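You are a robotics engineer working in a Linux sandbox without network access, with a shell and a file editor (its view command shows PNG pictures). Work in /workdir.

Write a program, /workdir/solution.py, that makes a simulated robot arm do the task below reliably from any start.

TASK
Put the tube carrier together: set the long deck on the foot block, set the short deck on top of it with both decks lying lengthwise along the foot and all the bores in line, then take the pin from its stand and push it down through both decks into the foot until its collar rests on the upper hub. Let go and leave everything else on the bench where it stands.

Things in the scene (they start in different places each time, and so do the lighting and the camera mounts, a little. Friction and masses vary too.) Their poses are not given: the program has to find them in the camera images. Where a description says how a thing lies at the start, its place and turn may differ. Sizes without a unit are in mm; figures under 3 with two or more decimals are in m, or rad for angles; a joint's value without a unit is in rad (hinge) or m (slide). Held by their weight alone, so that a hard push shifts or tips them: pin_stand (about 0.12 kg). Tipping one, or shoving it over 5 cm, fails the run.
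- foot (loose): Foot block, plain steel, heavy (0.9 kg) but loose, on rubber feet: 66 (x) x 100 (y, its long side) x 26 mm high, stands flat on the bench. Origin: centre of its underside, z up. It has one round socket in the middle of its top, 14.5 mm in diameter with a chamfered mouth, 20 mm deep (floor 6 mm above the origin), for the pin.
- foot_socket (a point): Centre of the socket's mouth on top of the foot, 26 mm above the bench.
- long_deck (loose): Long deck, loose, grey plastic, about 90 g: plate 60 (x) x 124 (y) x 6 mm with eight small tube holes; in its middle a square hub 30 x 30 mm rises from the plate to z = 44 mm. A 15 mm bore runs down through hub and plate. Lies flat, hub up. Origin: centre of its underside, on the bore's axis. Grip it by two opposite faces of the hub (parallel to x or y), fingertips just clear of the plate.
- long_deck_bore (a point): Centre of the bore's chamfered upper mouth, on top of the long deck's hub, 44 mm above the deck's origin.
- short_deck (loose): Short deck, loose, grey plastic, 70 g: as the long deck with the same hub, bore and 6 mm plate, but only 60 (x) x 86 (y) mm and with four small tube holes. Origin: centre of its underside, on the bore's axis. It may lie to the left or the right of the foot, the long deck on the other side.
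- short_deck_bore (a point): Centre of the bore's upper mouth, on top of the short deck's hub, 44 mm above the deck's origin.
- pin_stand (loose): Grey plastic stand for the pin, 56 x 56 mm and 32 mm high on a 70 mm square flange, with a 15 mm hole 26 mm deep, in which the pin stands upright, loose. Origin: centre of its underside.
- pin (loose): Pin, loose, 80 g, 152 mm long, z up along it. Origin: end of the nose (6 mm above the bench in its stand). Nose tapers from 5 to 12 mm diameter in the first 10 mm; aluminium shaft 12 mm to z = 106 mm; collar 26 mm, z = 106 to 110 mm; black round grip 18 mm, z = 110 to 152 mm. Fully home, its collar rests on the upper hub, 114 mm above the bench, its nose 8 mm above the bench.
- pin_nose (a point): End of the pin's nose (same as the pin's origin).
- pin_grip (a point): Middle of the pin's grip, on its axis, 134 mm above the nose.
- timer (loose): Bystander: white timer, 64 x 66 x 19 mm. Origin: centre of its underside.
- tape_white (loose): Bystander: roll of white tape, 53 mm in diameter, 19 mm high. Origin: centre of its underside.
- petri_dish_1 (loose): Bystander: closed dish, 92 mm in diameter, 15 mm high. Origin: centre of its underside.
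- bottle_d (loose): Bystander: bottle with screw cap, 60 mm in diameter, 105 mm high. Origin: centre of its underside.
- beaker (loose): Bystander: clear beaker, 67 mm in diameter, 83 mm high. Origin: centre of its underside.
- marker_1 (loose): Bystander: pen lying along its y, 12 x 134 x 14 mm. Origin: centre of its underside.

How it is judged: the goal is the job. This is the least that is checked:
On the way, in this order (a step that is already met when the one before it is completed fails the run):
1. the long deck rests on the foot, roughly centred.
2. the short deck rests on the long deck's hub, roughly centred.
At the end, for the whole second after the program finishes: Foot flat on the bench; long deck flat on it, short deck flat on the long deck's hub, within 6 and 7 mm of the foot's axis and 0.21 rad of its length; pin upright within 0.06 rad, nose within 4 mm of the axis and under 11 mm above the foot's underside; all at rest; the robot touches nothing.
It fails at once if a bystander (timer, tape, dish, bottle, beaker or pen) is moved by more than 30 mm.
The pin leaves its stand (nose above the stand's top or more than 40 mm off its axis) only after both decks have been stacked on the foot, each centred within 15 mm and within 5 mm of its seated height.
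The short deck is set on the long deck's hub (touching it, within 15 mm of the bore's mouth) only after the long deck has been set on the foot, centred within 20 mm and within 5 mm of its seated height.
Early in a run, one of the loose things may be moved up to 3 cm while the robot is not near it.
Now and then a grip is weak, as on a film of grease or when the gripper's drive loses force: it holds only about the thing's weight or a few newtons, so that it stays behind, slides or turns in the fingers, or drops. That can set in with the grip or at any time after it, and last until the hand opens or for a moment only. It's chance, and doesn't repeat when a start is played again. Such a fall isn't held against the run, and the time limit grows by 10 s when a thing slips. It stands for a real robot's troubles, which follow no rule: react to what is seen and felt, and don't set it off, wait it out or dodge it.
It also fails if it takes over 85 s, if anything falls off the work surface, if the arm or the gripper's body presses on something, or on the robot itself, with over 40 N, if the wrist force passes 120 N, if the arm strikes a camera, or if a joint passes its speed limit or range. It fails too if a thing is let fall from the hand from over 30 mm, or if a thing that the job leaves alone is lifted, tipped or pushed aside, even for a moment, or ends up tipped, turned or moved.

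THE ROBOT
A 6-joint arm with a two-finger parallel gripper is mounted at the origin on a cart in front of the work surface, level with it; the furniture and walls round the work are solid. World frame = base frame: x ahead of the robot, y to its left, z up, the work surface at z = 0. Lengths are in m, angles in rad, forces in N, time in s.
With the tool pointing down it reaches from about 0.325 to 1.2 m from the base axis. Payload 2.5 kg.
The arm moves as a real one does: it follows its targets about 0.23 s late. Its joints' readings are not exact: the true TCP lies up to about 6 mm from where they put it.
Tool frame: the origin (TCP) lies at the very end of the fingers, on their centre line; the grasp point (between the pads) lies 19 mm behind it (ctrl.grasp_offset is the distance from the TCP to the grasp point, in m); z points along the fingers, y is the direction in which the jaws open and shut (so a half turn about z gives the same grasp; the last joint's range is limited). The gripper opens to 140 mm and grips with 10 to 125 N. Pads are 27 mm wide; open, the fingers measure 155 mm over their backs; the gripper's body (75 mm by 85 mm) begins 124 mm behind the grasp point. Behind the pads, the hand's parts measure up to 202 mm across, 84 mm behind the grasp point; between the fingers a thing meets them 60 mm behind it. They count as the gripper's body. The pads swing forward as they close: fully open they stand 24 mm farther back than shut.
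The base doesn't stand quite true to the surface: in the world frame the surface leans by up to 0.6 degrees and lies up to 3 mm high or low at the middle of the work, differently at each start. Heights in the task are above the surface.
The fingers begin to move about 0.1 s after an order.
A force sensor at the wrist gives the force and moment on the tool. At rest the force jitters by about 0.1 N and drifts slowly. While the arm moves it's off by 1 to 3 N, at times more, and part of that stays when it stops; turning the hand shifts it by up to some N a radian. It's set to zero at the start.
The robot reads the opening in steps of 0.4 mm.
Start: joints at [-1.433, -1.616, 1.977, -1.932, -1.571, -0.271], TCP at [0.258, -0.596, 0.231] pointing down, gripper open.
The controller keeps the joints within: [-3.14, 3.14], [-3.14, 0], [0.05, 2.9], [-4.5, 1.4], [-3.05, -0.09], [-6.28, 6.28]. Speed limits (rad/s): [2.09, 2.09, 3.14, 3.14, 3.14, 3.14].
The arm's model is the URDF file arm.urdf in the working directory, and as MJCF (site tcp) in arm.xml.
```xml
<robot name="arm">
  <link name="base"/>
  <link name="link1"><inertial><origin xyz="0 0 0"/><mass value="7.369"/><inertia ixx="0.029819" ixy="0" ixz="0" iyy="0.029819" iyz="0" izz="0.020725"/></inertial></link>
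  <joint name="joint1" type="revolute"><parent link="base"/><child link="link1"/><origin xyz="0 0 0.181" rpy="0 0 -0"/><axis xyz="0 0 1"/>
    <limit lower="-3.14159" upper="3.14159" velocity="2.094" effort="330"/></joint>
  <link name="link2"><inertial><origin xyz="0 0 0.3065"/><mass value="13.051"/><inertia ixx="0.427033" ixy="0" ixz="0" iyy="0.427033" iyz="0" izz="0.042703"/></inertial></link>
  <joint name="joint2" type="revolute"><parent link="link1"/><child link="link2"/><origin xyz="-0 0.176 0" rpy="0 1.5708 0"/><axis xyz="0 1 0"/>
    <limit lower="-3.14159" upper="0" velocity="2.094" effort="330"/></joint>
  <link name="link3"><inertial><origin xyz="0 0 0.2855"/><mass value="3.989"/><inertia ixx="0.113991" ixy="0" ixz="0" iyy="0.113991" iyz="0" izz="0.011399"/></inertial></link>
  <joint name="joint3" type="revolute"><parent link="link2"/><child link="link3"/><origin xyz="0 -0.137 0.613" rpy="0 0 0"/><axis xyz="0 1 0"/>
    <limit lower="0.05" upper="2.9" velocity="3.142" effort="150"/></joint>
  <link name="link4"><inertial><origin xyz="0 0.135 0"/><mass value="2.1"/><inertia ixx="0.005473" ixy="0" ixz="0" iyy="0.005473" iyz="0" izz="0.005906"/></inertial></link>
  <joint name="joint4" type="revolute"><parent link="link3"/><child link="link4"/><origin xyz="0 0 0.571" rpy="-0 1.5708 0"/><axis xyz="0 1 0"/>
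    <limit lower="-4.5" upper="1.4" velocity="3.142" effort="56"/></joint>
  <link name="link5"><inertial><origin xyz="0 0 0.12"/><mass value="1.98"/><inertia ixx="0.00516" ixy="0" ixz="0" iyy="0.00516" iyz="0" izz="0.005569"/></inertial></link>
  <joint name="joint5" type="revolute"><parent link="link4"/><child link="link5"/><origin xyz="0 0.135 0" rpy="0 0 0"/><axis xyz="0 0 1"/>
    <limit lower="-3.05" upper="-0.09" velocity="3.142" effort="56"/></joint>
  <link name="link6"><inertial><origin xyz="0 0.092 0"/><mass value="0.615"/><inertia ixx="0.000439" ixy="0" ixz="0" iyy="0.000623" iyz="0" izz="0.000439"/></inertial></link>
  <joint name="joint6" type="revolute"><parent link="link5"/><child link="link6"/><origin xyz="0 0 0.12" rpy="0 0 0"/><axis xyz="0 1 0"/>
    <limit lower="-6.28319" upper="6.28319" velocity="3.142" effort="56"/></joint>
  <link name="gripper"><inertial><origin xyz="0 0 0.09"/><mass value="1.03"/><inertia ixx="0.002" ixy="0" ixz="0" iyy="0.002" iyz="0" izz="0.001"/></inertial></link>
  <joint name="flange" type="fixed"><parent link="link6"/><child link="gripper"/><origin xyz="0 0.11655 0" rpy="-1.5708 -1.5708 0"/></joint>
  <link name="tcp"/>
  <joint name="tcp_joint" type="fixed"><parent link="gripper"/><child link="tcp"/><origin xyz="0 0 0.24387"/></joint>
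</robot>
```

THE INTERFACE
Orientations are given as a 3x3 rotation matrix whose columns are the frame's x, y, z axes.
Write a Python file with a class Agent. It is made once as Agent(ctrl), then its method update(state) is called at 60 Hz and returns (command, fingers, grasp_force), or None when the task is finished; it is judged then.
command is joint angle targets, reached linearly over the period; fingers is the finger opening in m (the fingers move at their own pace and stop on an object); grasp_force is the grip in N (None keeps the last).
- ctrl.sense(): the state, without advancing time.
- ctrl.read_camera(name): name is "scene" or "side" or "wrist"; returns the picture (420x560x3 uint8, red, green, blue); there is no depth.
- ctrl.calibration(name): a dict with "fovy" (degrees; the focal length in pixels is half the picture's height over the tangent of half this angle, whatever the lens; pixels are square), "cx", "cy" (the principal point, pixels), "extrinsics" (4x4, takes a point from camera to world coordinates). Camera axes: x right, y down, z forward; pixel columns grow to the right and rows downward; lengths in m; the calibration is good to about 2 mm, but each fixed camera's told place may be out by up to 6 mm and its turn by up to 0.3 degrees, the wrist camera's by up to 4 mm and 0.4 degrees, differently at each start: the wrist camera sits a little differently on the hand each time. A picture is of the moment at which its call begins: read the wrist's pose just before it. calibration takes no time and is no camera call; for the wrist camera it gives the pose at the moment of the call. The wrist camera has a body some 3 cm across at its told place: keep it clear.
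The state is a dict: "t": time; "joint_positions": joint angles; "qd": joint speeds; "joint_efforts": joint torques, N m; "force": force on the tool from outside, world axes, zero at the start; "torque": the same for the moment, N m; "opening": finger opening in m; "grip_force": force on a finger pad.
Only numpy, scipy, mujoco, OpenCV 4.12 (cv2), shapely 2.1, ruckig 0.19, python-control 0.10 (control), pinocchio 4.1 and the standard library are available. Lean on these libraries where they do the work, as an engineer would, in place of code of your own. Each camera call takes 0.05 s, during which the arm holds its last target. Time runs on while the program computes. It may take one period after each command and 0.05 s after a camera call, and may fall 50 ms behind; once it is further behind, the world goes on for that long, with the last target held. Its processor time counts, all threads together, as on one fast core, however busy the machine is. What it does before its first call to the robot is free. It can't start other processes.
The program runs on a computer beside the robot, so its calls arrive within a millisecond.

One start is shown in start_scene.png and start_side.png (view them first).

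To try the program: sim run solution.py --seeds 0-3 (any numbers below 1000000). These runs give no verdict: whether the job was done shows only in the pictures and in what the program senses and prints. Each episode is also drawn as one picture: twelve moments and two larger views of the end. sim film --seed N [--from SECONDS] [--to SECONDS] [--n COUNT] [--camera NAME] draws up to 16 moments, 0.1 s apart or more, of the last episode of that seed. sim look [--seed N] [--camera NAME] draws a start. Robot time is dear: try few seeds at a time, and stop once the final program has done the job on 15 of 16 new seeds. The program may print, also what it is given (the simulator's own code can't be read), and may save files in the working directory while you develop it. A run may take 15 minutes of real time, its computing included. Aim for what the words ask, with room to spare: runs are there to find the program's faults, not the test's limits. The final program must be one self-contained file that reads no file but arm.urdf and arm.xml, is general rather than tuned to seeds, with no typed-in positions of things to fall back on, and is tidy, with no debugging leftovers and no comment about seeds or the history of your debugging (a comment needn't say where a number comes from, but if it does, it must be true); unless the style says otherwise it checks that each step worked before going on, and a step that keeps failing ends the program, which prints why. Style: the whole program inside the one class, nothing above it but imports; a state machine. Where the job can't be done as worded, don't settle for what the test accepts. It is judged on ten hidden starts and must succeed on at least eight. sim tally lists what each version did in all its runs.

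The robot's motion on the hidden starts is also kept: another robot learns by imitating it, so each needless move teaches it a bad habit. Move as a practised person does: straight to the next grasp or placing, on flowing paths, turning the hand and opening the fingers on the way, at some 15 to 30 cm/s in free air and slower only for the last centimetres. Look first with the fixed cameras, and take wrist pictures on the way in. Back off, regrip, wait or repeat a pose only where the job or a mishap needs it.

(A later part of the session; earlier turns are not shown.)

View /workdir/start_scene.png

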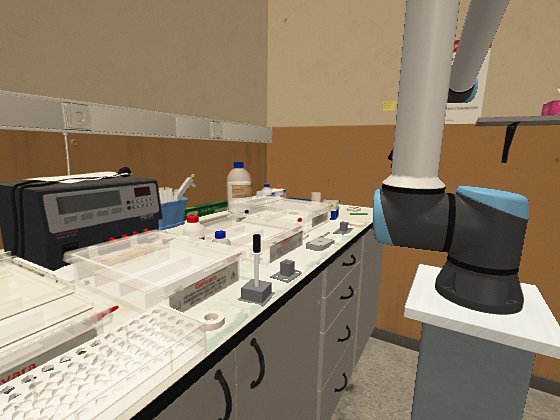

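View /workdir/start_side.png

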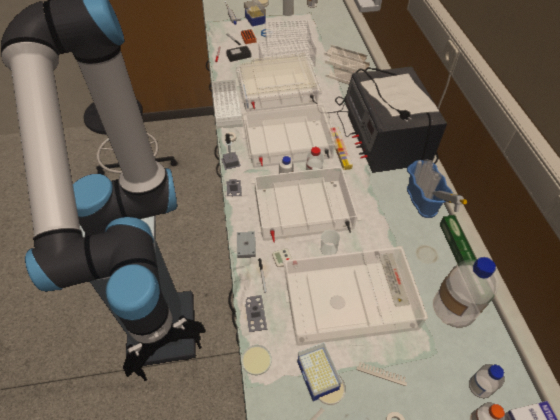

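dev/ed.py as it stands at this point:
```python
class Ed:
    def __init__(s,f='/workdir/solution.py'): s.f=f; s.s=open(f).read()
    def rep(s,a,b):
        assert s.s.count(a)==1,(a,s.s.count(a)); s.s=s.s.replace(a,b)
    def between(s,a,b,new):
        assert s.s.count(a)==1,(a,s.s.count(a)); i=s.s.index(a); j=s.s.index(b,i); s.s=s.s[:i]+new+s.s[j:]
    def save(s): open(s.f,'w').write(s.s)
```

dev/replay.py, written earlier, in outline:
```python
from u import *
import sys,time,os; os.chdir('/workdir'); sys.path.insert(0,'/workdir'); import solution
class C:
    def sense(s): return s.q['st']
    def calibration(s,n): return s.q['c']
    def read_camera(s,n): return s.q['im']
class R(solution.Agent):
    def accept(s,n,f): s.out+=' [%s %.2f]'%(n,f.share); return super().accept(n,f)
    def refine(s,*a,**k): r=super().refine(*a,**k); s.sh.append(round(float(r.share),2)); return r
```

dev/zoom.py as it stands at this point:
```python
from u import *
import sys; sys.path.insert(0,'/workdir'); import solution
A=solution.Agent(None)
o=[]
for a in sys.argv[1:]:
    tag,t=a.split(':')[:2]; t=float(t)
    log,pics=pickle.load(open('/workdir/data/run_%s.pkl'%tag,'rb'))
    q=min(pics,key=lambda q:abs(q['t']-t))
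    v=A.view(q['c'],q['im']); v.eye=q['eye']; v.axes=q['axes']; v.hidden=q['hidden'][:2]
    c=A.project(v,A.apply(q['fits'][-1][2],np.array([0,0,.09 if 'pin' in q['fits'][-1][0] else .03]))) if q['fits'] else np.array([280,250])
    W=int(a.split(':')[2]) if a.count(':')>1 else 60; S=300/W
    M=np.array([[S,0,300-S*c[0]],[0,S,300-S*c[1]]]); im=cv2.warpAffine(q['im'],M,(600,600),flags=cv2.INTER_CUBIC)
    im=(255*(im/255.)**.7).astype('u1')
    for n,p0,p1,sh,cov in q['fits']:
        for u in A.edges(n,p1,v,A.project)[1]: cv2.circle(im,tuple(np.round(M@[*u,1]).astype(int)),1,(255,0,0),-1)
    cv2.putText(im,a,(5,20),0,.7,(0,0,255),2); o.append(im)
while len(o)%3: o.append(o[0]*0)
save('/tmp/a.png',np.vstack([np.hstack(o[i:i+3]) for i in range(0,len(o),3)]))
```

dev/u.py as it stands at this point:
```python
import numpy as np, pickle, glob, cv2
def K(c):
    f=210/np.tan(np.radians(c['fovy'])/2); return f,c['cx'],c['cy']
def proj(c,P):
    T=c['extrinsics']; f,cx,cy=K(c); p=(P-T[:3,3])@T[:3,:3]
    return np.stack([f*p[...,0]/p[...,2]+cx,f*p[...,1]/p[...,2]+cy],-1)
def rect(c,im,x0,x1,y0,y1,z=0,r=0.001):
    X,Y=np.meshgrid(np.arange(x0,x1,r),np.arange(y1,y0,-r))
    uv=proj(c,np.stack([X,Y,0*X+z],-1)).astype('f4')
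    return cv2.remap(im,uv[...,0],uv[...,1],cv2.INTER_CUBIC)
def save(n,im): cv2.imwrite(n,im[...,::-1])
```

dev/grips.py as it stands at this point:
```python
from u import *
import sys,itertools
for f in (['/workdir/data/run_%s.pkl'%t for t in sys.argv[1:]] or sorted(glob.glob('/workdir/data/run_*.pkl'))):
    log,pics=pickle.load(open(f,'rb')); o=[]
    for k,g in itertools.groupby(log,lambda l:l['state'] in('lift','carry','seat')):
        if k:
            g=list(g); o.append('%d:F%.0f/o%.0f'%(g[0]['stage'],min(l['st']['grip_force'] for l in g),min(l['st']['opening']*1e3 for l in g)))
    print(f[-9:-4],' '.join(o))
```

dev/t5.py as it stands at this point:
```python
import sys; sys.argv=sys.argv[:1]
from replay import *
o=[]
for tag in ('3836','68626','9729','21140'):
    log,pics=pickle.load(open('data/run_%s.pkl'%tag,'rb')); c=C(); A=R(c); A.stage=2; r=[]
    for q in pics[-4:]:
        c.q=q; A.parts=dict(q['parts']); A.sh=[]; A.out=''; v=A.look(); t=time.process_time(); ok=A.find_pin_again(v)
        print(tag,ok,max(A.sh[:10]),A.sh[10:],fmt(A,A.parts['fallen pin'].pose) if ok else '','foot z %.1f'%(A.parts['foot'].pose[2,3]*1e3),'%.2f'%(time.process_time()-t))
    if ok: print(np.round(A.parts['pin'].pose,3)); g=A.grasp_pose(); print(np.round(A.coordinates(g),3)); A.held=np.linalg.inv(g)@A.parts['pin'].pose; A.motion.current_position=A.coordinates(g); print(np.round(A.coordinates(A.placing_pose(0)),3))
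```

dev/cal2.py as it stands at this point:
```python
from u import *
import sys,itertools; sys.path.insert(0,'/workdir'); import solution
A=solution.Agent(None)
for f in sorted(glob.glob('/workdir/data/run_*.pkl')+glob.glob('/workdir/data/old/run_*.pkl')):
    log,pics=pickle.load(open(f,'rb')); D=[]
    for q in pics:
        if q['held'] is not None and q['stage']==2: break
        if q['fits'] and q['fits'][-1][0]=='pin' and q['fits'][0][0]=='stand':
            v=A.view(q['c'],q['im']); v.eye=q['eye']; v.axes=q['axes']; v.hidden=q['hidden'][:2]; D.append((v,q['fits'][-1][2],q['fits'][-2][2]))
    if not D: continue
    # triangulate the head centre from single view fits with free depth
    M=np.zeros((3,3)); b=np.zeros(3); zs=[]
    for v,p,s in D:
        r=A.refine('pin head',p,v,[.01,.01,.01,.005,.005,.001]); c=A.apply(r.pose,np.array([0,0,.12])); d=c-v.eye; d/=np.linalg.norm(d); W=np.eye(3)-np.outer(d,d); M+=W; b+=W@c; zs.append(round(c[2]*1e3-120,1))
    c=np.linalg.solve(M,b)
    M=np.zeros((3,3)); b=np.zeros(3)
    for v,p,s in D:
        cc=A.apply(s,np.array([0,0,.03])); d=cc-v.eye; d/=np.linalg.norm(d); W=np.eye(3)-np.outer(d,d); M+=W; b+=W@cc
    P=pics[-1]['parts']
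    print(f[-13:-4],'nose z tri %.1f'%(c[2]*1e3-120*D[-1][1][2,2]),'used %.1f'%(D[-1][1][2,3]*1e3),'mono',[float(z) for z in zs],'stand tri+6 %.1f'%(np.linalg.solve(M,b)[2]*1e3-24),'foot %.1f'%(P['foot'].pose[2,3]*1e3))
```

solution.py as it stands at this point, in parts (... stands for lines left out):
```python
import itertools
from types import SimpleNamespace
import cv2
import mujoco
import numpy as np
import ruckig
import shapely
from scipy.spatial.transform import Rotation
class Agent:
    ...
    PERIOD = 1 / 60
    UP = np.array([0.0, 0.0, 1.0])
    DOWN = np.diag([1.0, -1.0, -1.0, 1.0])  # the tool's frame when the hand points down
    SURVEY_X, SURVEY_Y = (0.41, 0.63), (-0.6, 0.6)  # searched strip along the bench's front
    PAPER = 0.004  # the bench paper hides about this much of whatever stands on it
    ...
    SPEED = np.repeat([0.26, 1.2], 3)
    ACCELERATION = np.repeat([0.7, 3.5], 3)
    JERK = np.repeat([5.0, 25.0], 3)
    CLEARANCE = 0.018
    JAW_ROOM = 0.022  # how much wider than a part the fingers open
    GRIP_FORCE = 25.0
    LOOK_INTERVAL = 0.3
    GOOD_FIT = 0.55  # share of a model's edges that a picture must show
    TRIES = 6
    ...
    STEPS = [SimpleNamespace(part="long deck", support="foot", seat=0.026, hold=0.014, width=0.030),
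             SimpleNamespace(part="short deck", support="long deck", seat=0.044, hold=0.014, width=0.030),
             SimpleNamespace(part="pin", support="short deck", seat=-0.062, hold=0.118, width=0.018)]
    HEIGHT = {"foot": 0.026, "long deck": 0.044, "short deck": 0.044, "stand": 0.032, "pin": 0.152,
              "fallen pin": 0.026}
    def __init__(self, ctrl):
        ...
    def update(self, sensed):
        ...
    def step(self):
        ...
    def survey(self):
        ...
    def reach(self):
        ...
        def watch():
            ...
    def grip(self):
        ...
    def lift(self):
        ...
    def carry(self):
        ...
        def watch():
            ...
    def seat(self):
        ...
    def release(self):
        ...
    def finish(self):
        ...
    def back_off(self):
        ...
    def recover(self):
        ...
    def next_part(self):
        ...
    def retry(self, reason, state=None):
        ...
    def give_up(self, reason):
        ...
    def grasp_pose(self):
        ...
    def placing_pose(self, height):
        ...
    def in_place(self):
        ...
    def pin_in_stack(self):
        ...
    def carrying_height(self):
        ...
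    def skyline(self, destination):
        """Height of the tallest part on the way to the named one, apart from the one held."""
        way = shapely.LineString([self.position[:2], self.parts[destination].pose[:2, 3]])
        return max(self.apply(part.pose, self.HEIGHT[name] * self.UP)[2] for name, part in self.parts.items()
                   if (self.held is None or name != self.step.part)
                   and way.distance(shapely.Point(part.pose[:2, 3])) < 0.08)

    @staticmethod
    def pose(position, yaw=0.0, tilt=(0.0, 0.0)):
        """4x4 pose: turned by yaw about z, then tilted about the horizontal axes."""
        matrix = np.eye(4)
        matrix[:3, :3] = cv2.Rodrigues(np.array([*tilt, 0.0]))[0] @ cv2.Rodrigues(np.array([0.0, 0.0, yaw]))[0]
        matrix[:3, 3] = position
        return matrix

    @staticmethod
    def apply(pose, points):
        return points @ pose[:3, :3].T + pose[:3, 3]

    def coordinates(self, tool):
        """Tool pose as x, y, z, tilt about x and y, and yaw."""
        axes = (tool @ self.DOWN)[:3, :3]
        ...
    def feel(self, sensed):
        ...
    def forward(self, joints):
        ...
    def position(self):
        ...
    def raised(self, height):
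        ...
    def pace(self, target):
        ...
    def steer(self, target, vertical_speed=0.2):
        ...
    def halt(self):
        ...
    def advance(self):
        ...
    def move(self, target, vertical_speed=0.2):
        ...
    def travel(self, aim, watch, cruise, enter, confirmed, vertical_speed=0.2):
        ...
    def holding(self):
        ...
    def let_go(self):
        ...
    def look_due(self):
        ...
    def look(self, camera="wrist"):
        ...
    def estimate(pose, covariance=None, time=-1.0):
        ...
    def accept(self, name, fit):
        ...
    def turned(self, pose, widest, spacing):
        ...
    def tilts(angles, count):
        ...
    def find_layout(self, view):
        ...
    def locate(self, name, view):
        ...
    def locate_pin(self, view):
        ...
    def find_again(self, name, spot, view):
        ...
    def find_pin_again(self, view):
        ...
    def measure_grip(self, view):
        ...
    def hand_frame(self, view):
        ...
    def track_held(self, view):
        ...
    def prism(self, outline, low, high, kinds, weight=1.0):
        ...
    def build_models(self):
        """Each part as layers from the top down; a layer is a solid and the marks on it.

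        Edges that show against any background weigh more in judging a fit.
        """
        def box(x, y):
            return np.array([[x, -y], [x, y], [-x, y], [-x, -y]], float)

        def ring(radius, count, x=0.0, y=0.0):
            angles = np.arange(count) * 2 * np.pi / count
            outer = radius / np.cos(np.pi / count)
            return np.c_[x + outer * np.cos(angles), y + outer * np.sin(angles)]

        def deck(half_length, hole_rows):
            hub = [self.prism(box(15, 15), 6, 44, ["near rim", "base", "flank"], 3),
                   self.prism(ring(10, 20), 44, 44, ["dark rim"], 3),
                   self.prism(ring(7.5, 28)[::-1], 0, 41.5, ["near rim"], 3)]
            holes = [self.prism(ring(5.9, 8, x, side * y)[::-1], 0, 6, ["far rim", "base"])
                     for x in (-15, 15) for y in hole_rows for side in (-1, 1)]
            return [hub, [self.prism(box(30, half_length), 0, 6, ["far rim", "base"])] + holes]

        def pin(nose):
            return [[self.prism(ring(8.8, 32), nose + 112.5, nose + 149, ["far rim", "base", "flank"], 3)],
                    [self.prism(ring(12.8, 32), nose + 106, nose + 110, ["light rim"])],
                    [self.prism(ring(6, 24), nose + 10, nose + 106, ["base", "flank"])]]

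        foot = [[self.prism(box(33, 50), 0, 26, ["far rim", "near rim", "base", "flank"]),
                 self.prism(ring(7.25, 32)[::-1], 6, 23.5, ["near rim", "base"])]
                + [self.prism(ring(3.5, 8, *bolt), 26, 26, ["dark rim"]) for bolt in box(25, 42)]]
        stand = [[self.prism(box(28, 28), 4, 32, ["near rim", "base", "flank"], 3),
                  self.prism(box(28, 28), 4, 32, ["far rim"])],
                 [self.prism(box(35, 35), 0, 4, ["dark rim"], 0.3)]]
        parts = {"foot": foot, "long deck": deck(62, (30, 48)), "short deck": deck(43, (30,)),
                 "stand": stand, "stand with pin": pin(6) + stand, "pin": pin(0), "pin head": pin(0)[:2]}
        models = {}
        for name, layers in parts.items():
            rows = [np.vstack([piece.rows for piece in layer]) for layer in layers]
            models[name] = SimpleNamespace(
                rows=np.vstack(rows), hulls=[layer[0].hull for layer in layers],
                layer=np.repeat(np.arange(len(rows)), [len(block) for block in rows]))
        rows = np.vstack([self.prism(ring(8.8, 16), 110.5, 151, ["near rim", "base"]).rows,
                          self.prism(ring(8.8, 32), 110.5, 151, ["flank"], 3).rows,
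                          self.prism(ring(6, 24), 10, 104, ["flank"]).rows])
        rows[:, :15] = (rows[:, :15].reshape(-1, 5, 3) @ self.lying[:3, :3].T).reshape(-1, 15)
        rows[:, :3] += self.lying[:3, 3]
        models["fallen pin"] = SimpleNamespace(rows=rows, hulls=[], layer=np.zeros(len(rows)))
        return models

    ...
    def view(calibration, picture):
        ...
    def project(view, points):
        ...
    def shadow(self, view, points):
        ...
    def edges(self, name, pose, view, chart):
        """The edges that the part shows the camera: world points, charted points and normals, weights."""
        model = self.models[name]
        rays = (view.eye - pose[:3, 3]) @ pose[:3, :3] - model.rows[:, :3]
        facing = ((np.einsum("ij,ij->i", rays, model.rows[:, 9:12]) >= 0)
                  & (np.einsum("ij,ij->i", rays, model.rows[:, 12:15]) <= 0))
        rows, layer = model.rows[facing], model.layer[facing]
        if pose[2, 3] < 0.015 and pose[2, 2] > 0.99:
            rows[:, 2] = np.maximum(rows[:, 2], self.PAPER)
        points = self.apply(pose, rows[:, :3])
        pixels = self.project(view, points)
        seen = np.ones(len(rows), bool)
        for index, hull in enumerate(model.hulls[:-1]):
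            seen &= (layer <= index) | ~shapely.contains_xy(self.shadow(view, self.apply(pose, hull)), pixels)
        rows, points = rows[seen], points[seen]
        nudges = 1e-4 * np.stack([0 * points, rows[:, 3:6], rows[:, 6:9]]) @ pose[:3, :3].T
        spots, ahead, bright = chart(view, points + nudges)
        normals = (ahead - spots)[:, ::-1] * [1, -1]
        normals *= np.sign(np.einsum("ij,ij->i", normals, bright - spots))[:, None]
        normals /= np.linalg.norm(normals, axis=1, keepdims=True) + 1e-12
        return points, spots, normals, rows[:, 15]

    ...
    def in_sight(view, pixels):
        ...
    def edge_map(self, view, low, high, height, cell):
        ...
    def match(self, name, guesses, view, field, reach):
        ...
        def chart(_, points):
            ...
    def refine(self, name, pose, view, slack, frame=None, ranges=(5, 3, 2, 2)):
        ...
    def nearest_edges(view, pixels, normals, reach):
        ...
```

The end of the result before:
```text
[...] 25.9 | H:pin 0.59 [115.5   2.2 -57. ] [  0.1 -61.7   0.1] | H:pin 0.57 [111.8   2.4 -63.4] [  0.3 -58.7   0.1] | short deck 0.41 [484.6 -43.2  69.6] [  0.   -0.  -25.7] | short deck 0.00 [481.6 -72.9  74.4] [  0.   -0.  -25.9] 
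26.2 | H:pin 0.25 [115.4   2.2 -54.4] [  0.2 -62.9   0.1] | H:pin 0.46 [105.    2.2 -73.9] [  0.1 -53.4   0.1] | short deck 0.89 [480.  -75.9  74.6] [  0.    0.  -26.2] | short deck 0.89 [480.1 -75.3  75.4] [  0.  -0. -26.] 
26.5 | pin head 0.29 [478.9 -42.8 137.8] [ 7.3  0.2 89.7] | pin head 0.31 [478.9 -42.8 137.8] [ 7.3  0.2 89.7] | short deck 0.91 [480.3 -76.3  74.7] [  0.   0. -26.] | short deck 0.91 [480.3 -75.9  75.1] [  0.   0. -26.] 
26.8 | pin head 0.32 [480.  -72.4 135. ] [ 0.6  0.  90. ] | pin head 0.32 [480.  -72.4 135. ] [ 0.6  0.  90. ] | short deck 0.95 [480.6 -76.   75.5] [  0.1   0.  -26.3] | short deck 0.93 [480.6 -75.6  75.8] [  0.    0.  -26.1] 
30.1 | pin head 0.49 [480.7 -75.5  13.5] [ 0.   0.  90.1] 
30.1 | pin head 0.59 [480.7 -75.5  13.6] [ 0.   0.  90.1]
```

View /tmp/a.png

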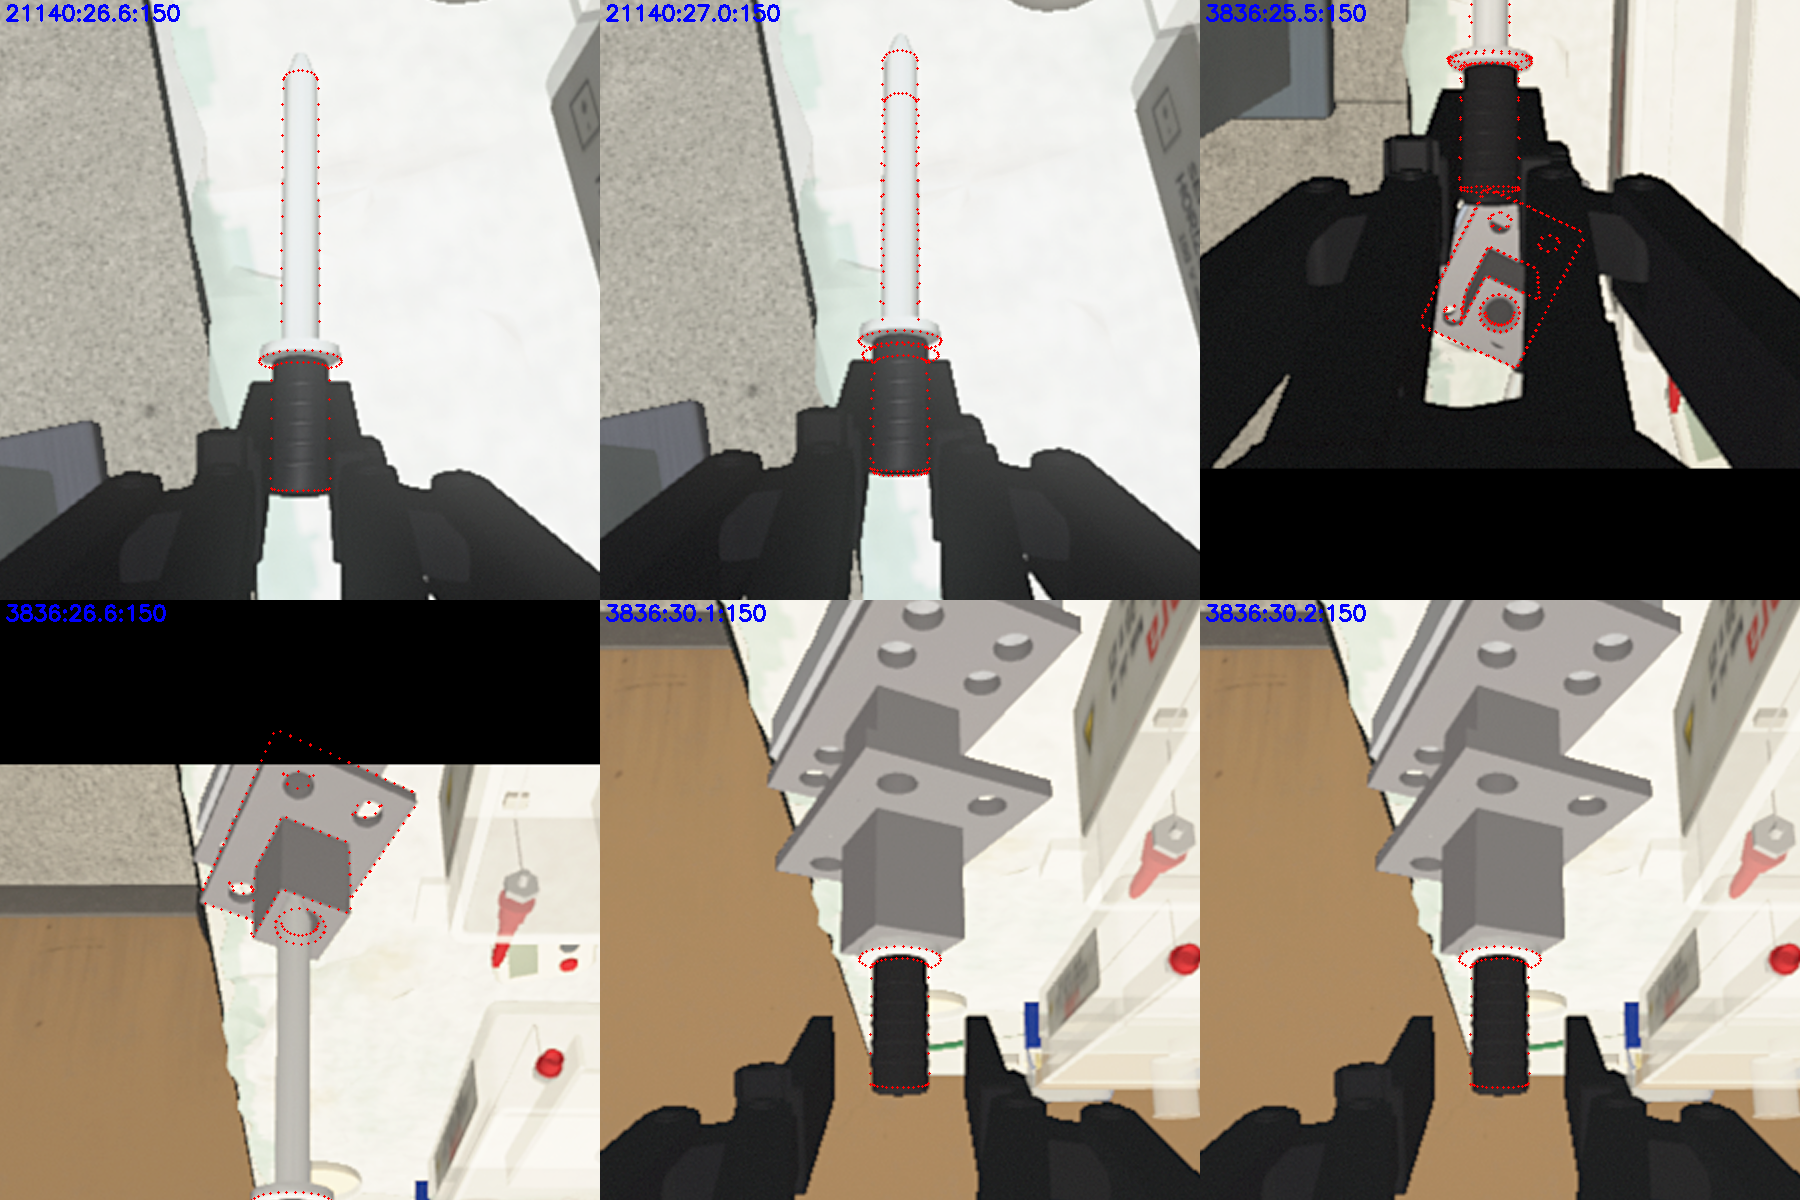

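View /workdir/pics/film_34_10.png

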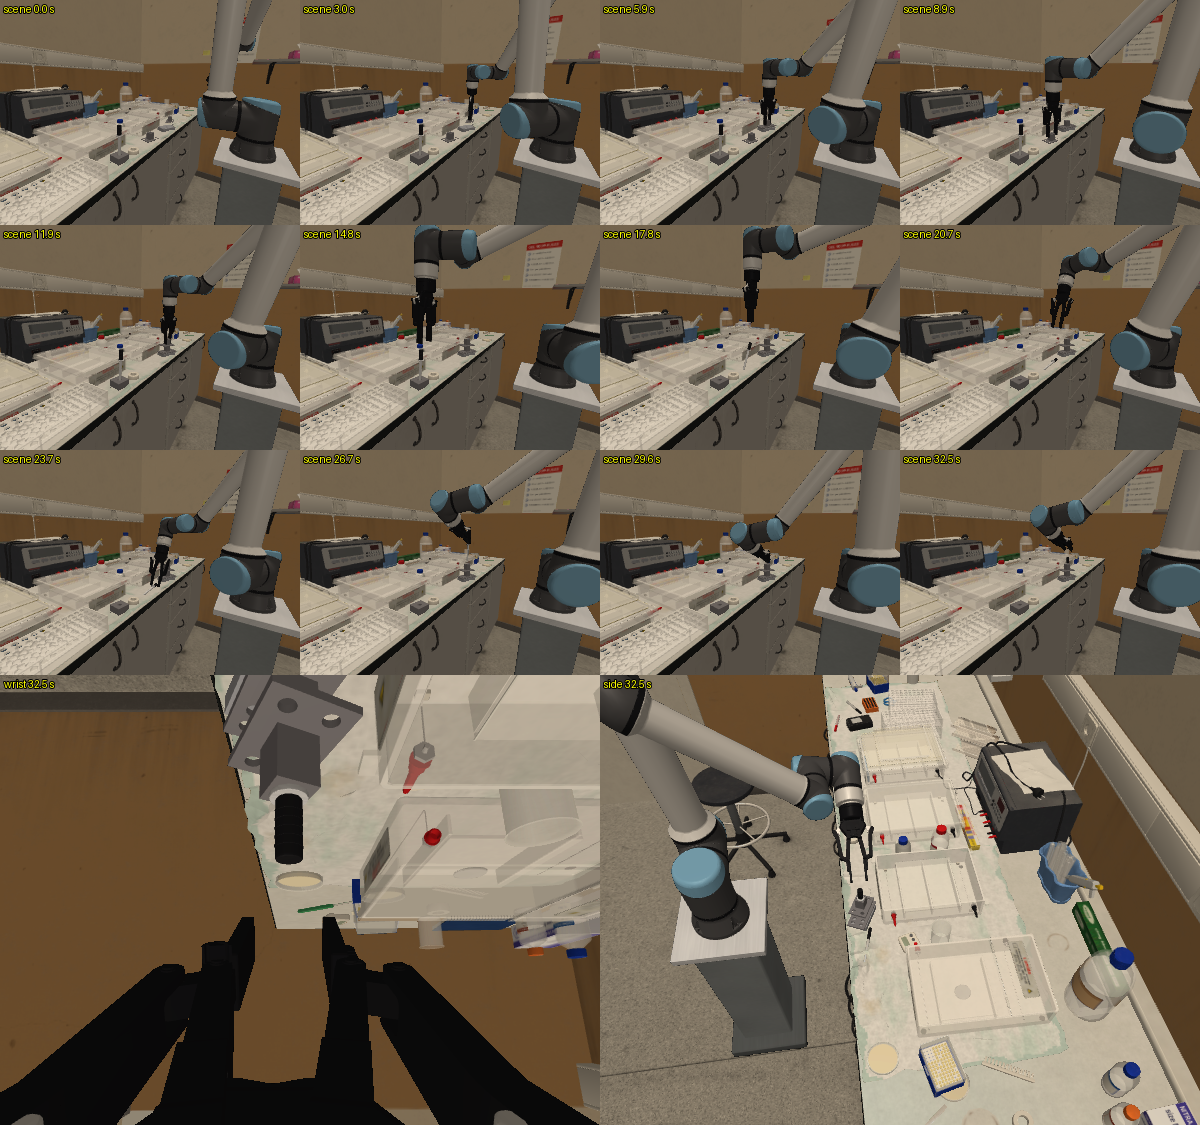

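```bash
cd /workdir/dev; python - <<'E'
from ed import Ed
e=Ed()
e.rep('''            return [[self.prism(ring(8.8, 32), nose + 112.5, nose + 149, ["far rim", "base", "flank"], 3)],
''','''            return [[self.prism(ring(8.8, 32), nose + 112.5, nose + 149, ["flank"], 3),
                     self.prism(ring(8.0, 32), nose + 110, nose + 151.5, ["far rim", "base"], 3)],
''')
e.save()
E
cd ..; cat > dev/t6.py <<'E'
import sys,importlib; sys.argv=sys.argv[:1]
from replay import *
for f in sorted(glob.glob('data/run_*')+glob.glob('data/old2/run_*'))+['data/old/run_%d.pkl'%k for k in (70006,55342,70732,34787)]:
    log,pics=pickle.load(open(f,'rb')); c=C(); A=R(c); A.stage=2; r=[]; first=True
    for q in pics:
        if q['stage']!=2 or 'old/' in f and q['held'] is not None: continue
        c.q=q; A.parts=dict(q['parts']); A.sh=[]; A.out=''; A.jaw_centre=(q['held'][1,3] if q['held'] is not None and abs(q['held'][2,2])<.8 else 0); v=A.look()
        if q['held'] is not None:
            A.held=q['held']
            A.measure_grip(v) if first else A.track_held(v); first=False; r.append('H%.2f'%A.sh[0])
        elif len(q['fits'])<5: A.held=None; first=True; A.locate_pin(v); r.append('%.2f'%A.sh[-1])
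    print(f[5:],' '.join(r))
E
OMP_NUM_THREADS=1 python dev/t6.py; cp solution.py /tmp/new.py; sed -i 's/self.prism(ring(8.0, 32), nose + 110, nose + 151.5/self.prism(ring(8.8, 32), nose + 112.5, nose + 149/' solution.py; echo OLD;  OMP_NUM_THREADS=1 python dev/t6.py; cp /tmp/new.py solution.py
```

```text
old2/run_21140.pkl 0.80 0.83 0.82 0.78 0.80 H0.43 H0.59 H0.57 H0.55 H0.54
old2/run_3836.pkl 0.83 0.83 0.89 0.85 0.79 H0.82 H0.82 H0.86 H0.70 H0.67
old2/run_68626.pkl 0.56 0.48 0.65 0.88 0.76 H0.62 H0.59 H0.59 H0.53 H0.47 H0.44 H0.56
old2/run_9729.pkl 0.85 0.81 0.82 0.84 0.83 H0.84 H0.76 H0.78 H0.75 H0.64 H0.61 H0.22
run_21140.pkl 0.77 0.84 0.85 0.86 0.77 H0.44 H0.50 H0.53 H0.54 H0.57 0.95 0.99 0.97 0.97 0.93 0.91 0.85 0.91 0.93 0.89 0.89 0.91 0.90 0.93 0.94 H0.69 H0.78 0.93 H0.67 H0.78 0.90 H0.67 H0.79 0.90 H0.67 H0.79 0.88 H0.67 H0.80
run_3836.pkl 0.82 0.85 0.91 0.84 0.79 H0.79 H0.82 H0.88 H0.70 H0.67 0.98 0.99 0.99 0.99 0.92 0.85 0.90 0.89 0.84 0.85 0.85 0.85 0.82 0.85 0.85 H0.50 H0.51 H0.44 H0.49 H0.50 H0.75 H0.77 H0.70 H0.82 H0.82 0.94 0.94
run_68626.pkl 0.56 0.48 0.65 0.88 0.76 H0.62 H0.59 H0.59 H0.53 H0.47 H0.44 H0.56
run_9729.pkl 0.85 0.81 0.82 0.84 0.83 H0.84 H0.76 H0.78 H0.75 H0.64 H0.61 H0.22
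old/run_70006.pkl 0.85 0.85 0.86 0.88 0.84 0.92
old/run_55342.pkl 0.77 0.83 0.85 0.93 0.91 0.88 0.95 0.93 0.97 0.91 0.91 0.97 0.93 0.95 0.91 0.94 0.94 0.93 0.93 0.93 0.88
old/run_70732.pkl 0.69 0.69 0.76 0.84 0.63 0.00 0.16 0.21 0.28 0.26 0.21 0.31 0.24 0.24 0.24 0.26 0.24 0.24 0.26 0.27 0.35 0.33 0.24 0.23 0.24 0.26 0.18 0.26 0.24 0.33 0.33 0.23 0.24 0.24 0.24
old/run_34787.pkl 0.70 0.68 0.77 0.78 0.77 0.92 0.94 0.90 0.91 0.90 0.90 0.90 0.90 0.91 0.89 0.93 0.90 0.89 0.90 0.90 0.90 0.90 0.90 0.90 0.92 0.89 0.91 0.90 0.90 0.91 0.90 0.91
OLD
old2/run_21140.pkl 0.81 0.81 0.93 0.86 0.83 H0.43 H0.50 H0.60 H0.58 H0.57
old2/run_3836.pkl 0.72 0.88 0.88 0.89 0.85 H0.82 H0.90 H0.94 H0.97 H0.97
old2/run_68626.pkl 0.61 0.47 0.65 0.91 0.81 H0.47 H0.57 H0.55 H0.62 H0.66 H0.63 H0.56
old2/run_9729.pkl 0.81 0.85 0.86 0.88 0.84 H0.84 H0.86 H0.86 H0.93 H0.93 H0.94 H0.25
run_21140.pkl 0.81 0.86 0.92 0.91 0.86 H0.44 H0.50 H0.55 H0.57 H0.57 0.95 0.99 0.97 0.97 0.93 0.91 0.85 0.91 0.93 0.89 0.89 0.91 0.90 0.93 0.94 H0.34 H0.35 0.93 H0.34 H0.35 0.90 H0.33 H0.35 0.90 H0.34 H0.52 0.88 H0.33 H0.34
run_3836.pkl 0.70 0.89 0.87 0.88 0.85 H0.83 H0.90 H0.93 H0.97 H0.97 0.98 0.99 0.99 0.99 0.92 0.85 0.90 0.89 0.84 0.85 0.85 0.85 0.82 0.85 0.85 H0.59 H0.58 H0.61 H0.55 H0.59 H0.61 H0.59 H0.25 H0.31 H0.32 0.49 0.59
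run_68626.pkl 0.61 0.47 0.65 0.91 0.81 H0.47 H0.57 H0.55 H0.62 H0.66 H0.63 H0.56
run_9729.pkl 0.81 0.85 0.86 0.88 0.84 H0.84 H0.86 H0.86 H0.93 H0.93 H0.94 H0.25
old/run_70006.pkl 0.78 0.86 0.84 0.87 0.86 0.99
old/run_55342.pkl 0.75 0.82 0.85 0.95 0.93 0.99 0.99 0.99 0.99 0.99 0.97 0.99 0.99 0.99 0.99 0.97 0.99 0.99 0.99 0.98 0.95
old/run_70732.pkl 0.78 0.68 0.79 0.80 0.57 0.00 0.16 0.28 0.38 0.16 0.38 0.38 0.21 0.23 0.25 0.25 0.23 0.24 0.22 0.26 0.31 0.16 0.21 0.25 0.23 0.23 0.24 0.22 0.22 0.19 0.16 0.25 0.25 0.25 0.21
old/run_34787.pkl 0.77 0.81 0.60 0.85 0.84 0.91 0.92 0.92 0.92 0.90 0.90 0.90 0.90 0.90 0.90 0.91 0.91 0.91 0.90 0.90 0.90 0.90 0.90 0.91 0.91 0.89 0.91 0.88 0.90 0.90 0.90 0.90
```

```bash
cd /workdir/dev; python - <<'E'
from ed import Ed
e=Ed()
e.between('''        def pin(nose):''','''        foot = [[''','''        def pin(nose):
            return [[self.prism(ring(8.8, 32), nose + 112.5, nose + 149, ["far rim", "base", "flank"], 3)],
                    [self.prism(ring(12.8, 32), nose + 106, nose + 110, ["light rim"])],
                    [self.prism(ring(6, 24), nose + 10, nose + 106, ["base", "flank"])]]

        def pin_side_on(end):
            return [[self.prism(ring(8.8, 32), 110, 152, ["flank"], 3),
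                     self.prism(ring(8.2, 16), 110, 151.5, [end, "base"], 2)],
                    [self.prism(ring(6, 24), 10, 104, ["flank"])]]

        def join(layers, side_on=None):
            rows = [np.vstack([piece.rows for piece in layer]) for layer in layers]
            return SimpleNamespace(rows=np.vstack(rows), hulls=[layer[0].hull for layer in layers], side_on=side_on,
                                   layer=np.repeat(np.arange(len(rows)), [len(block) for block in rows]))

''')
e.between('''        parts = {"foot": foot''','''    @staticmethod
    def view''','''        fallen = join(pin_side_on("near rim"))
        fallen.rows[:, :15] = (fallen.rows[:, :15].reshape(-1, 5, 3) @ self.lying[:3, :3].T).reshape(-1, 15)
        fallen.rows[:, :3] += self.lying[:3, 3]
        fallen.hulls = []
        return {"foot": join(foot), "long deck": join(deck(62, (30, 48))), "short deck": join(deck(43, (30,))),
                "stand": join(stand), "stand with pin": join(pin(6) + stand), "fallen pin": fallen,
                "pin": join(pin(0), join(pin_side_on("far rim"))),
                "pin head": join(pin(0)[:2], join(pin_side_on("far rim")[:1]))}

''')
e.rep('''        model = self.models[name]
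        rays = (view.eye - pose[:3, 3]) @ pose[:3, :3] - model.rows[:, :3]
''','''        model, eye = self.models[name], (view.eye - pose[:3, 3]) @ pose[:3, :3]
        if model.side_on and np.hypot(*eye[:2]) > eye[2] - 0.13:
            model = model.side_on
        rays = eye - model.rows[:, :3]
''')
e.save()
E
cd ..; sed -i "s/A.jaw_centre=(.*); v=A.look/A.jaw_centre=[p['held'] for p in pics if p['held'] is not None and p['stage']==1][-1][1,3] if 'old\/' not in f else 0; v=A.look/" dev/t6.py; OMP_NUM_THREADS=1 python dev/t6.py | cut -c1-260; cp data/old2/* /tmp/; sed -i "s#'data/run_%s.pkl'#'data/old2/run_%s.pkl'#" dev/t5.py;  OMP_NUM_THREADS=1 python dev/t5.py | grep -v '^ *\['
```

```text
old2/run_21140.pkl 0.81 0.81 0.93 0.86 0.83 H0.57 H0.72 H0.83 H0.90 H0.80
old2/run_3836.pkl 0.72 0.88 0.89 0.89 0.85 H0.78 H0.82 H0.88 H0.90 H0.90
old2/run_68626.pkl 0.61 0.47 0.70 0.91 0.81 H0.82 H0.83 H0.82 H0.86 H0.89 H0.86 H0.65
old2/run_9729.pkl 0.81 0.85 0.86 0.88 0.84 H0.90 H0.91 H0.95 H0.99 H0.99 H1.00 H0.23
run_21140.pkl 0.81 0.86 0.92 0.91 0.86 H0.60 H0.73 H0.77 H0.83 H0.76 0.97 0.99 0.98 0.98 0.94 0.87 0.89 0.87 0.94 0.85 0.86 0.87 0.88 0.92 0.90 H0.97 H0.97 0.90 H0.97 H0.97 0.90 H0.97 H0.97 0.90 H0.97 H0.97 0.90 H0.97 H0.97
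run_3836.pkl 0.70 0.88 0.89 0.88 0.85 H0.77 H0.84 H0.84 H0.90 H0.90 1.00 1.00 1.00 1.00 1.00 0.98 0.92 0.88 0.88 0.93 0.81 0.81 0.80 0.81 0.81 H0.68 H0.68 H0.68 H0.65 H0.63 H0.87 H0.79 H0.54 H0.61 H0.73 0.91 1.00
run_68626.pkl 0.61 0.47 0.70 0.91 0.81 H0.82 H0.83 H0.82 H0.86 H0.89 H0.86 H0.65
run_9729.pkl 0.81 0.85 0.86 0.88 0.84 H0.90 H0.91 H0.95 H0.99 H0.99 H1.00 H0.23
old/run_70006.pkl 0.78 0.86 0.84 0.87 0.86 0.99
old/run_55342.pkl 0.75 0.82 0.85 0.95 0.93 0.99 0.99 0.99 0.99 0.99 0.97 0.99 0.99 0.99 0.99 0.97 0.99 0.99 0.99 0.98 0.95
old/run_70732.pkl 0.78 0.68 0.79 0.80 0.57 0.00 0.16 0.28 0.38 0.16 0.38 0.38 0.21 0.23 0.25 0.25 0.23 0.24 0.22 0.26 0.31 0.16 0.21 0.25 0.23 0.23 0.24 0.22 0.22 0.19 0.16 0.25 0.25 0.25 0.21
old/run_34787.pkl 0.77 0.81 0.60 0.85 0.84 0.91 0.92 0.92 0.92 0.90 0.90 0.90 0.90 0.90 0.90 0.91 0.91 0.91 0.90 0.90 0.90 0.90 0.90 0.91 0.91 0.89 0.91 0.88 0.90 0.90 0.90 0.90
3836 True 0.48 [0.92, 0.9, 0.09, 1.0, 1.0, 1.0] [482.9, 89.2, 3.8] [0.0, -0.0, 91.1] foot z 3.6 0.23
3836 True 0.35 [0.9, 0.9, 0.08, 0.98, 0.98, 0.95] [482.8, 89.5, 3.1] [0.0, -0.0, 90.9] foot z 3.6 0.17
3836 True 0.0 [0.93, 0.93, 0.24, 0.92, 0.92, 0.92] [483.3, 90.2, 3.3] [0.0, 0.0, 91.2] foot z 3.6 0.14
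3836 True 0.37 [0.93, 0.93, 0.08, 1.0, 1.0, 1.0] [482.7, 89.2, 3.0] [-0.0, 0.0, 90.9] foot z 3.6 0.21
68626 False 0.22 [0.99, 0.0, 0.0, 0.92]  foot z -1.3 0.24
68626 False 0.46 [0.9, 0.91, 0.14, 0.95]  foot z -1.3 0.18
68626 False 0.39 [0.94, 0.94, 0.33, 0.97]  foot z -1.3 0.19
68626 False 0.43 [0.99, 1.0, 0.0, 0.95]  foot z -1.3 0.16
9729 False 0.52 [0.23, 0.0, 0.0, 0.48]  foot z 5.4 0.23
9729 False 0.34 [0.9, 0.9, 0.21, 0.84]  foot z 5.4 0.18
9729 False 0.17 [0.82, 0.82, 0.41, 0.77]  foot z 5.4 0.22
9729 False 0.33 [0.65, 0.84, 0.0, 0.41]  foot z 5.4 0.19
21140 True 0.29 [0.99, 0.99, 0.33, 1.0, 1.0, 1.0] [453.3, 23.9, 6.2] [0.0, -0.0, 81.3] foot z 6.1 0.29
21140 True 0.33 [1.0, 1.0, 0.25, 1.0, 1.0, 1.0] [453.0, 24.1, 5.6] [0.0, -0.0, 81.3] foot z 6.1 0.23
21140 True 0.0 [0.99, 0.99, 0.42, 0.94, 0.96, 0.92] [452.8, 24.7, 5.7] [0.0, 0.0, 81.3] foot z 6.1 0.14
21140 True 0.4 [1.0, 1.0, 0.25, 1.0, 1.0, 1.0] [453.2, 24.0, 5.9] [0.0, 0.0, 81.4] foot z 6.1 0.27
```

```bash
cd /workdir; python dev/show.py 21140 16 20 2>/dev/null | cut -c1-250;  python dev/show.py 68626 15 18 2>/dev/null | cut -c1-250; python dev/zoom.py 21140:18.6:50 21140:19.0:50 21140:19.6:50 68626:15.4:90 68626:15.7:90 68626:16.0:90
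```

View /tmp/a.png

```text
16.7 | stand 0.99 [482.8 321.    4.9] [ -0.    0.  -24.8] | pin 0.81 [482.  321.5  10.8] [ 1.   4.3 -0. ] 
17.0 | stand 0.95 [482.8 321.1   6.2] [ -0.   -0.  -24.8] | stand 0.95 [482.8 321.2   5.8] [ -0.    0.  -24.8] | pin 0.86 [481.7 321.7  10.8] [0.8 4.2 0. ] 
17.3 | stand 0.80 [482.5 321.5   5.7] [ -0.   -0.  -24.7] | stand 0.80 [482.5 321.5   5.3] [ -0.    0.  -24.8] | pin 0.92 [481.4 322.2  10.7] [ 1.2  4.3 -0. ] 
17.6 | stand 0.79 [482.5 321.7   5.7] [  0.    0.  -24.8] | stand 0.79 [482.4 321.7   5.3] [  0.    0.  -24.7] | pin 0.91 [481.2 321.9  10.8] [1.2 4.3 0. ] 
17.9 | stand 0.75 [482.1 321.8   4.4] [  0.    0.  -24.8] | stand 0.77 [482.2 321.8   4.6] [  0.    0.  -24.8] | pin 0.86 [480.9 322.4  11. ] [ 1.3  4.3 -0. ] 
18.6 | H:pin 0.60 [   0.2   -3.1 -118. ] [ 0.1  0.  -0. ] 
19.0 | H:pin 0.73 [   0.9   -3.3 -117.8] [ 0.  -0.4 -0. ] | H:pin 0.73 [   0.9   -3.3 -117.8] [ 0.  -0.4 -0. ] 
19.3 | H:pin 0.77 [   0.7   -3.5 -117.6] [-0.1 -0.2 -0. ] 
19.6 | H:pin 0.83 [   0.6   -3.5 -117.4] [-0.1 -0.2 -0. ] 
19.9 | H:pin 0.76 [   0.5   -3.6 -117.8] [-0.1 -0.1 -0. ] 
15.4 | stand 0.83 [482.2 361.9  -6.5] [-0.  -0.  -3.6] | pin 0.61 [480.9 362.4  -0.5] [2.  1.8 0. ] 
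15.7 | stand 0.81 [481.9 362.6  -7.2] [-0.  -0.  -3.6] | stand 0.81 [482.  362.5  -6.7] [-0.  -0.  -3.6] | pin 0.47 [481.  363.3  -1.5] [ 2.2  1.9 -0. ] 
16.0 | stand 0.77 [481.7 361.9  -6.1] [-0.  -0.  -3.7] | stand 0.78 [481.6 362.   -6.8] [-0.  -0.  -3.6] | pin 0.70 [481.4 363.3  -0.7] [2.2 1.5 0. ] 
16.3 | stand 0.84 [481.8 362.   -4.9] [-0.  -0.  -3.8] | stand 0.83 [481.7 362.1  -5.8] [-0.   0.  -3.7] | pin 0.91 [481.8 362.8  -0.6] [ 3.6  1.1 -0. ] 
16.6 | stand 0.81 [482.  362.   -5.5] [-0.   0.  -3.9] | stand 0.81 [481.9 362.   -5.9] [-0.   0.  -3.8] | pin 0.81 [482.  362.8  -0.6] [ 3.7  1.2 -0. ] 
17.3 | H:pin 0.81 [-1.00e-01 -2.70e+00 -1.18e+02] [-0.1 -0.1 -0. ] 
17.7 | H:pin 0.83 [   3.1   -2.9 -119.4] [-0.1 -1.7 -0. ]
```

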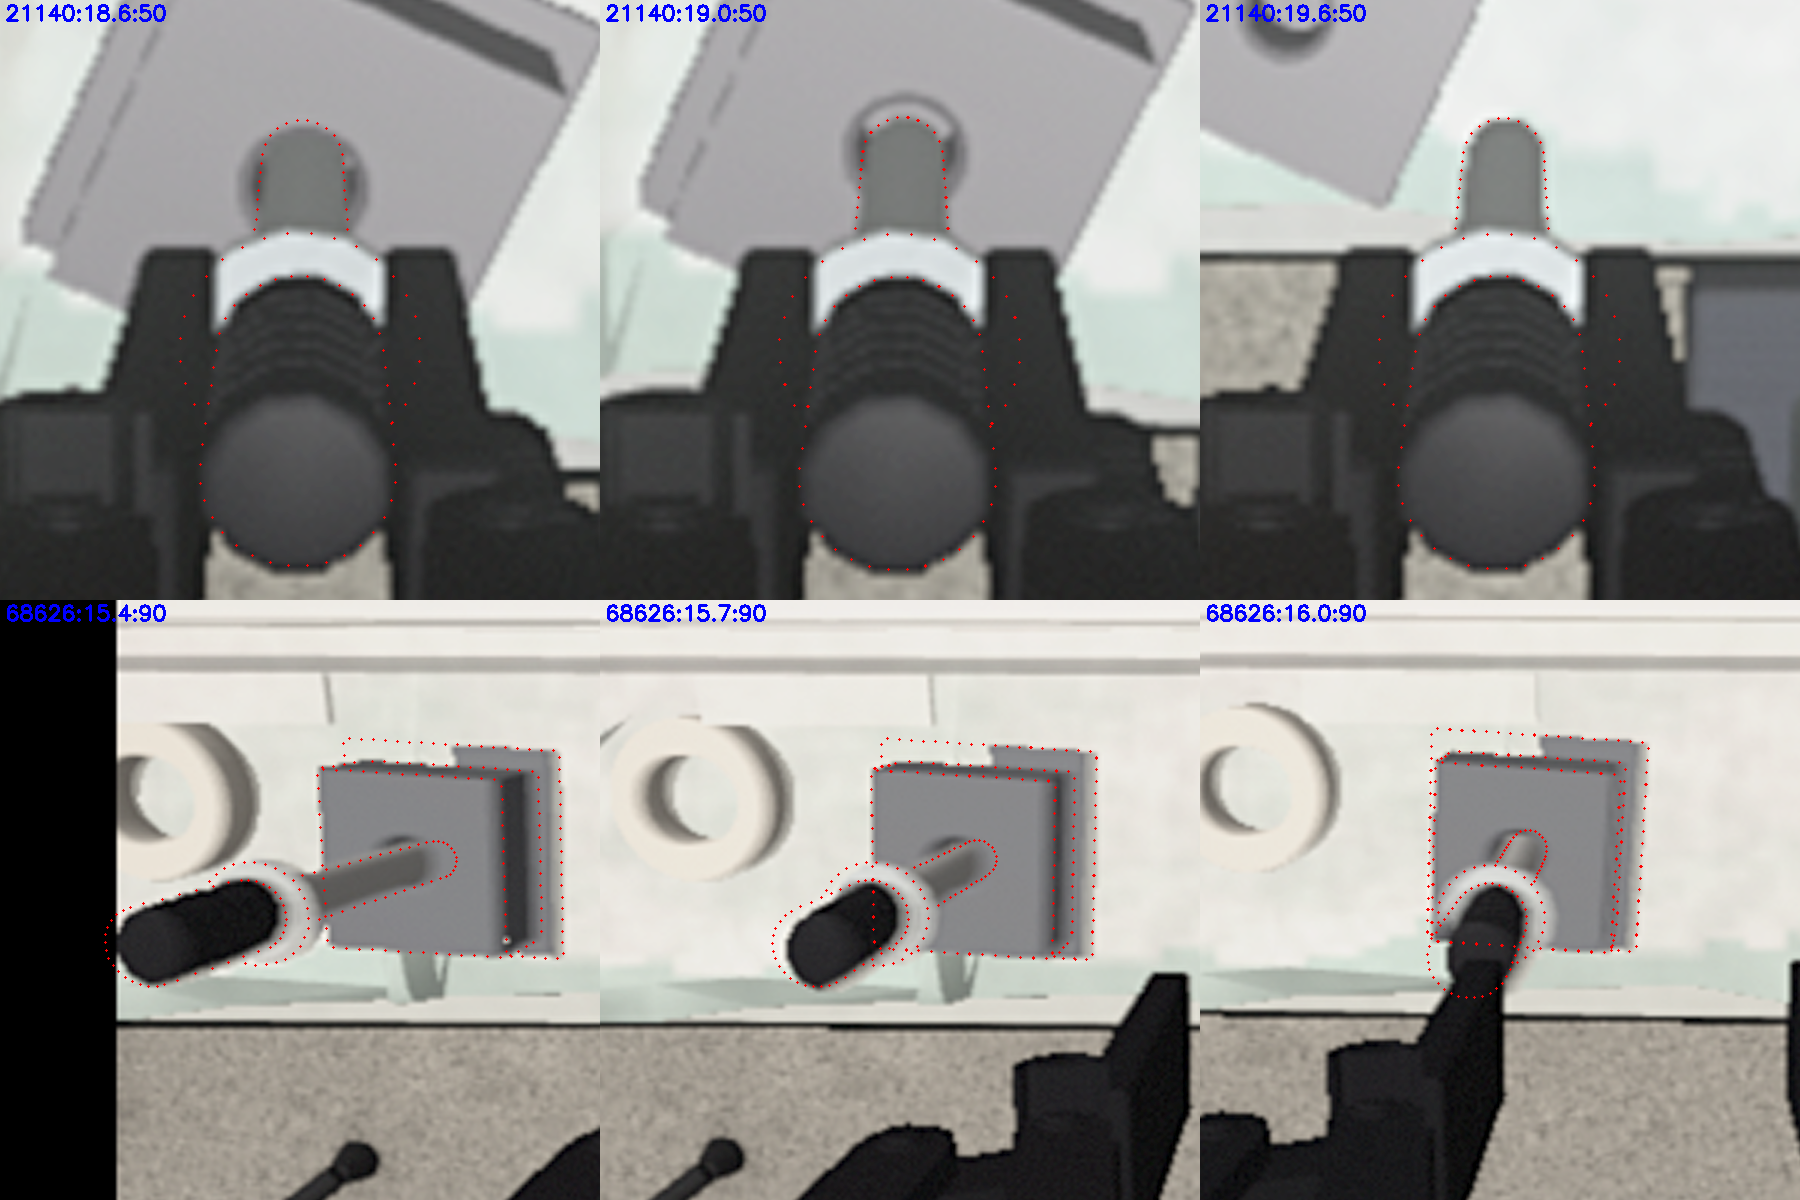

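```bash
cd /workdir; cat > dev/cal3.py <<'E'
from u import *
import sys; src=open('/workdir/solution.py').read()
D={}
for f in sorted(glob.glob('/workdir/data/run_*.pkl')+glob.glob('/workdir/data/old/run_*.pkl')):
    log,pics=pickle.load(open(f,'rb')); D[f]=[]
    for q in pics:
        if q['held'] is not None and q['stage']==2: break
        if q['fits'] and q['fits'][-1][0]=='pin' and q['fits'][0][0]=='stand' and q['fits'][-2][3]>.6: D[f].append(q)
for h in (3,4,5,6,7,8,10):
    g={}; exec(src.replace('box(28, 28), 4, 32','box(28, 28), %d, 32'%h).replace('box(35, 35), 0, 4','box(35, 35), 0, %d'%h),g); A=g['Agent'](None); S=[];Z=[]
    for f,qs in D.items():
        r=[]
        for q in qs[:3]:
            v=A.view(q['c'],q['im']); v.eye=q['eye']; v.axes=q['axes']; v.hidden=q['hidden'][:2]
            r.append(A.refine('stand',q['fits'][-2][2],v,[.01,.01,.008,.003,.003,.1]))
        if r: S.append(np.mean([x.share for x in r])); Z.append(np.mean([x.pose[2,3] for x in r])*1e3)
    print(h,round(np.mean(S),3),np.round(S,2),np.round(Z,1))
E
OMP_NUM_THREADS=1 python dev/cal3.py
```

```text
3 0.852 [0.88 0.84 0.89 0.89 0.91 0.85 0.76 0.71 0.81 0.89 0.92 0.89 0.8  0.88] [ 8.1  1.7  3.6  0.7  3.8  6.   9.5  1.2 10.1  1.4  5.8  5.3 -6.8  2.6]
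4 0.848 [0.87 0.84 0.89 0.89 0.91 0.85 0.76 0.68 0.82 0.87 0.91 0.88 0.8  0.89] [ 8.1  1.8  3.6  0.8  3.8  6.   9.6  1.2 10.   1.5  5.8  5.3 -6.8  2.7]
5 0.856 [0.87 0.83 0.89 0.89 0.91 0.85 0.76 0.8  0.81 0.87 0.91 0.88 0.8  0.9 ] [ 8.1  1.7  3.5  0.8  3.7  5.9  9.5  1.2 10.1  1.2  5.6  5.3 -6.6  2.6]
6 0.855 [0.87 0.83 0.89 0.87 0.91 0.85 0.76 0.85 0.8  0.87 0.9  0.88 0.79 0.91] [ 8.3  1.4  3.6  0.8  3.6  5.6  9.8  1.4 10.3  0.9  5.3  5.2 -6.3  2.5]
7 0.851 [0.87 0.81 0.89 0.85 0.91 0.85 0.76 0.84 0.8  0.86 0.9  0.89 0.8  0.9 ] [ 8.1  1.3  3.5  0.7  3.8  5.3 10.   1.4 10.3  0.9  4.9  5.3 -6.4  2.3]
8 0.835 [0.82 0.76 0.89 0.83 0.89 0.84 0.74 0.81 0.8  0.87 0.87 0.89 0.81 0.87] [ 8.   0.8  3.4  0.3  3.9  5.1 10.4  1.4 10.2  0.8  4.4  5.2 -6.8  2.5]
10 0.789 [0.77 0.75 0.85 0.8  0.8  0.81 0.68 0.7  0.79 0.79 0.85 0.85 0.79 0.81] [ 8.4 -0.8  3.4 -0.4  4.4  6.4 10.8  1.4 10.3  1.6  4.   4.7 -7.3  3. ]
```

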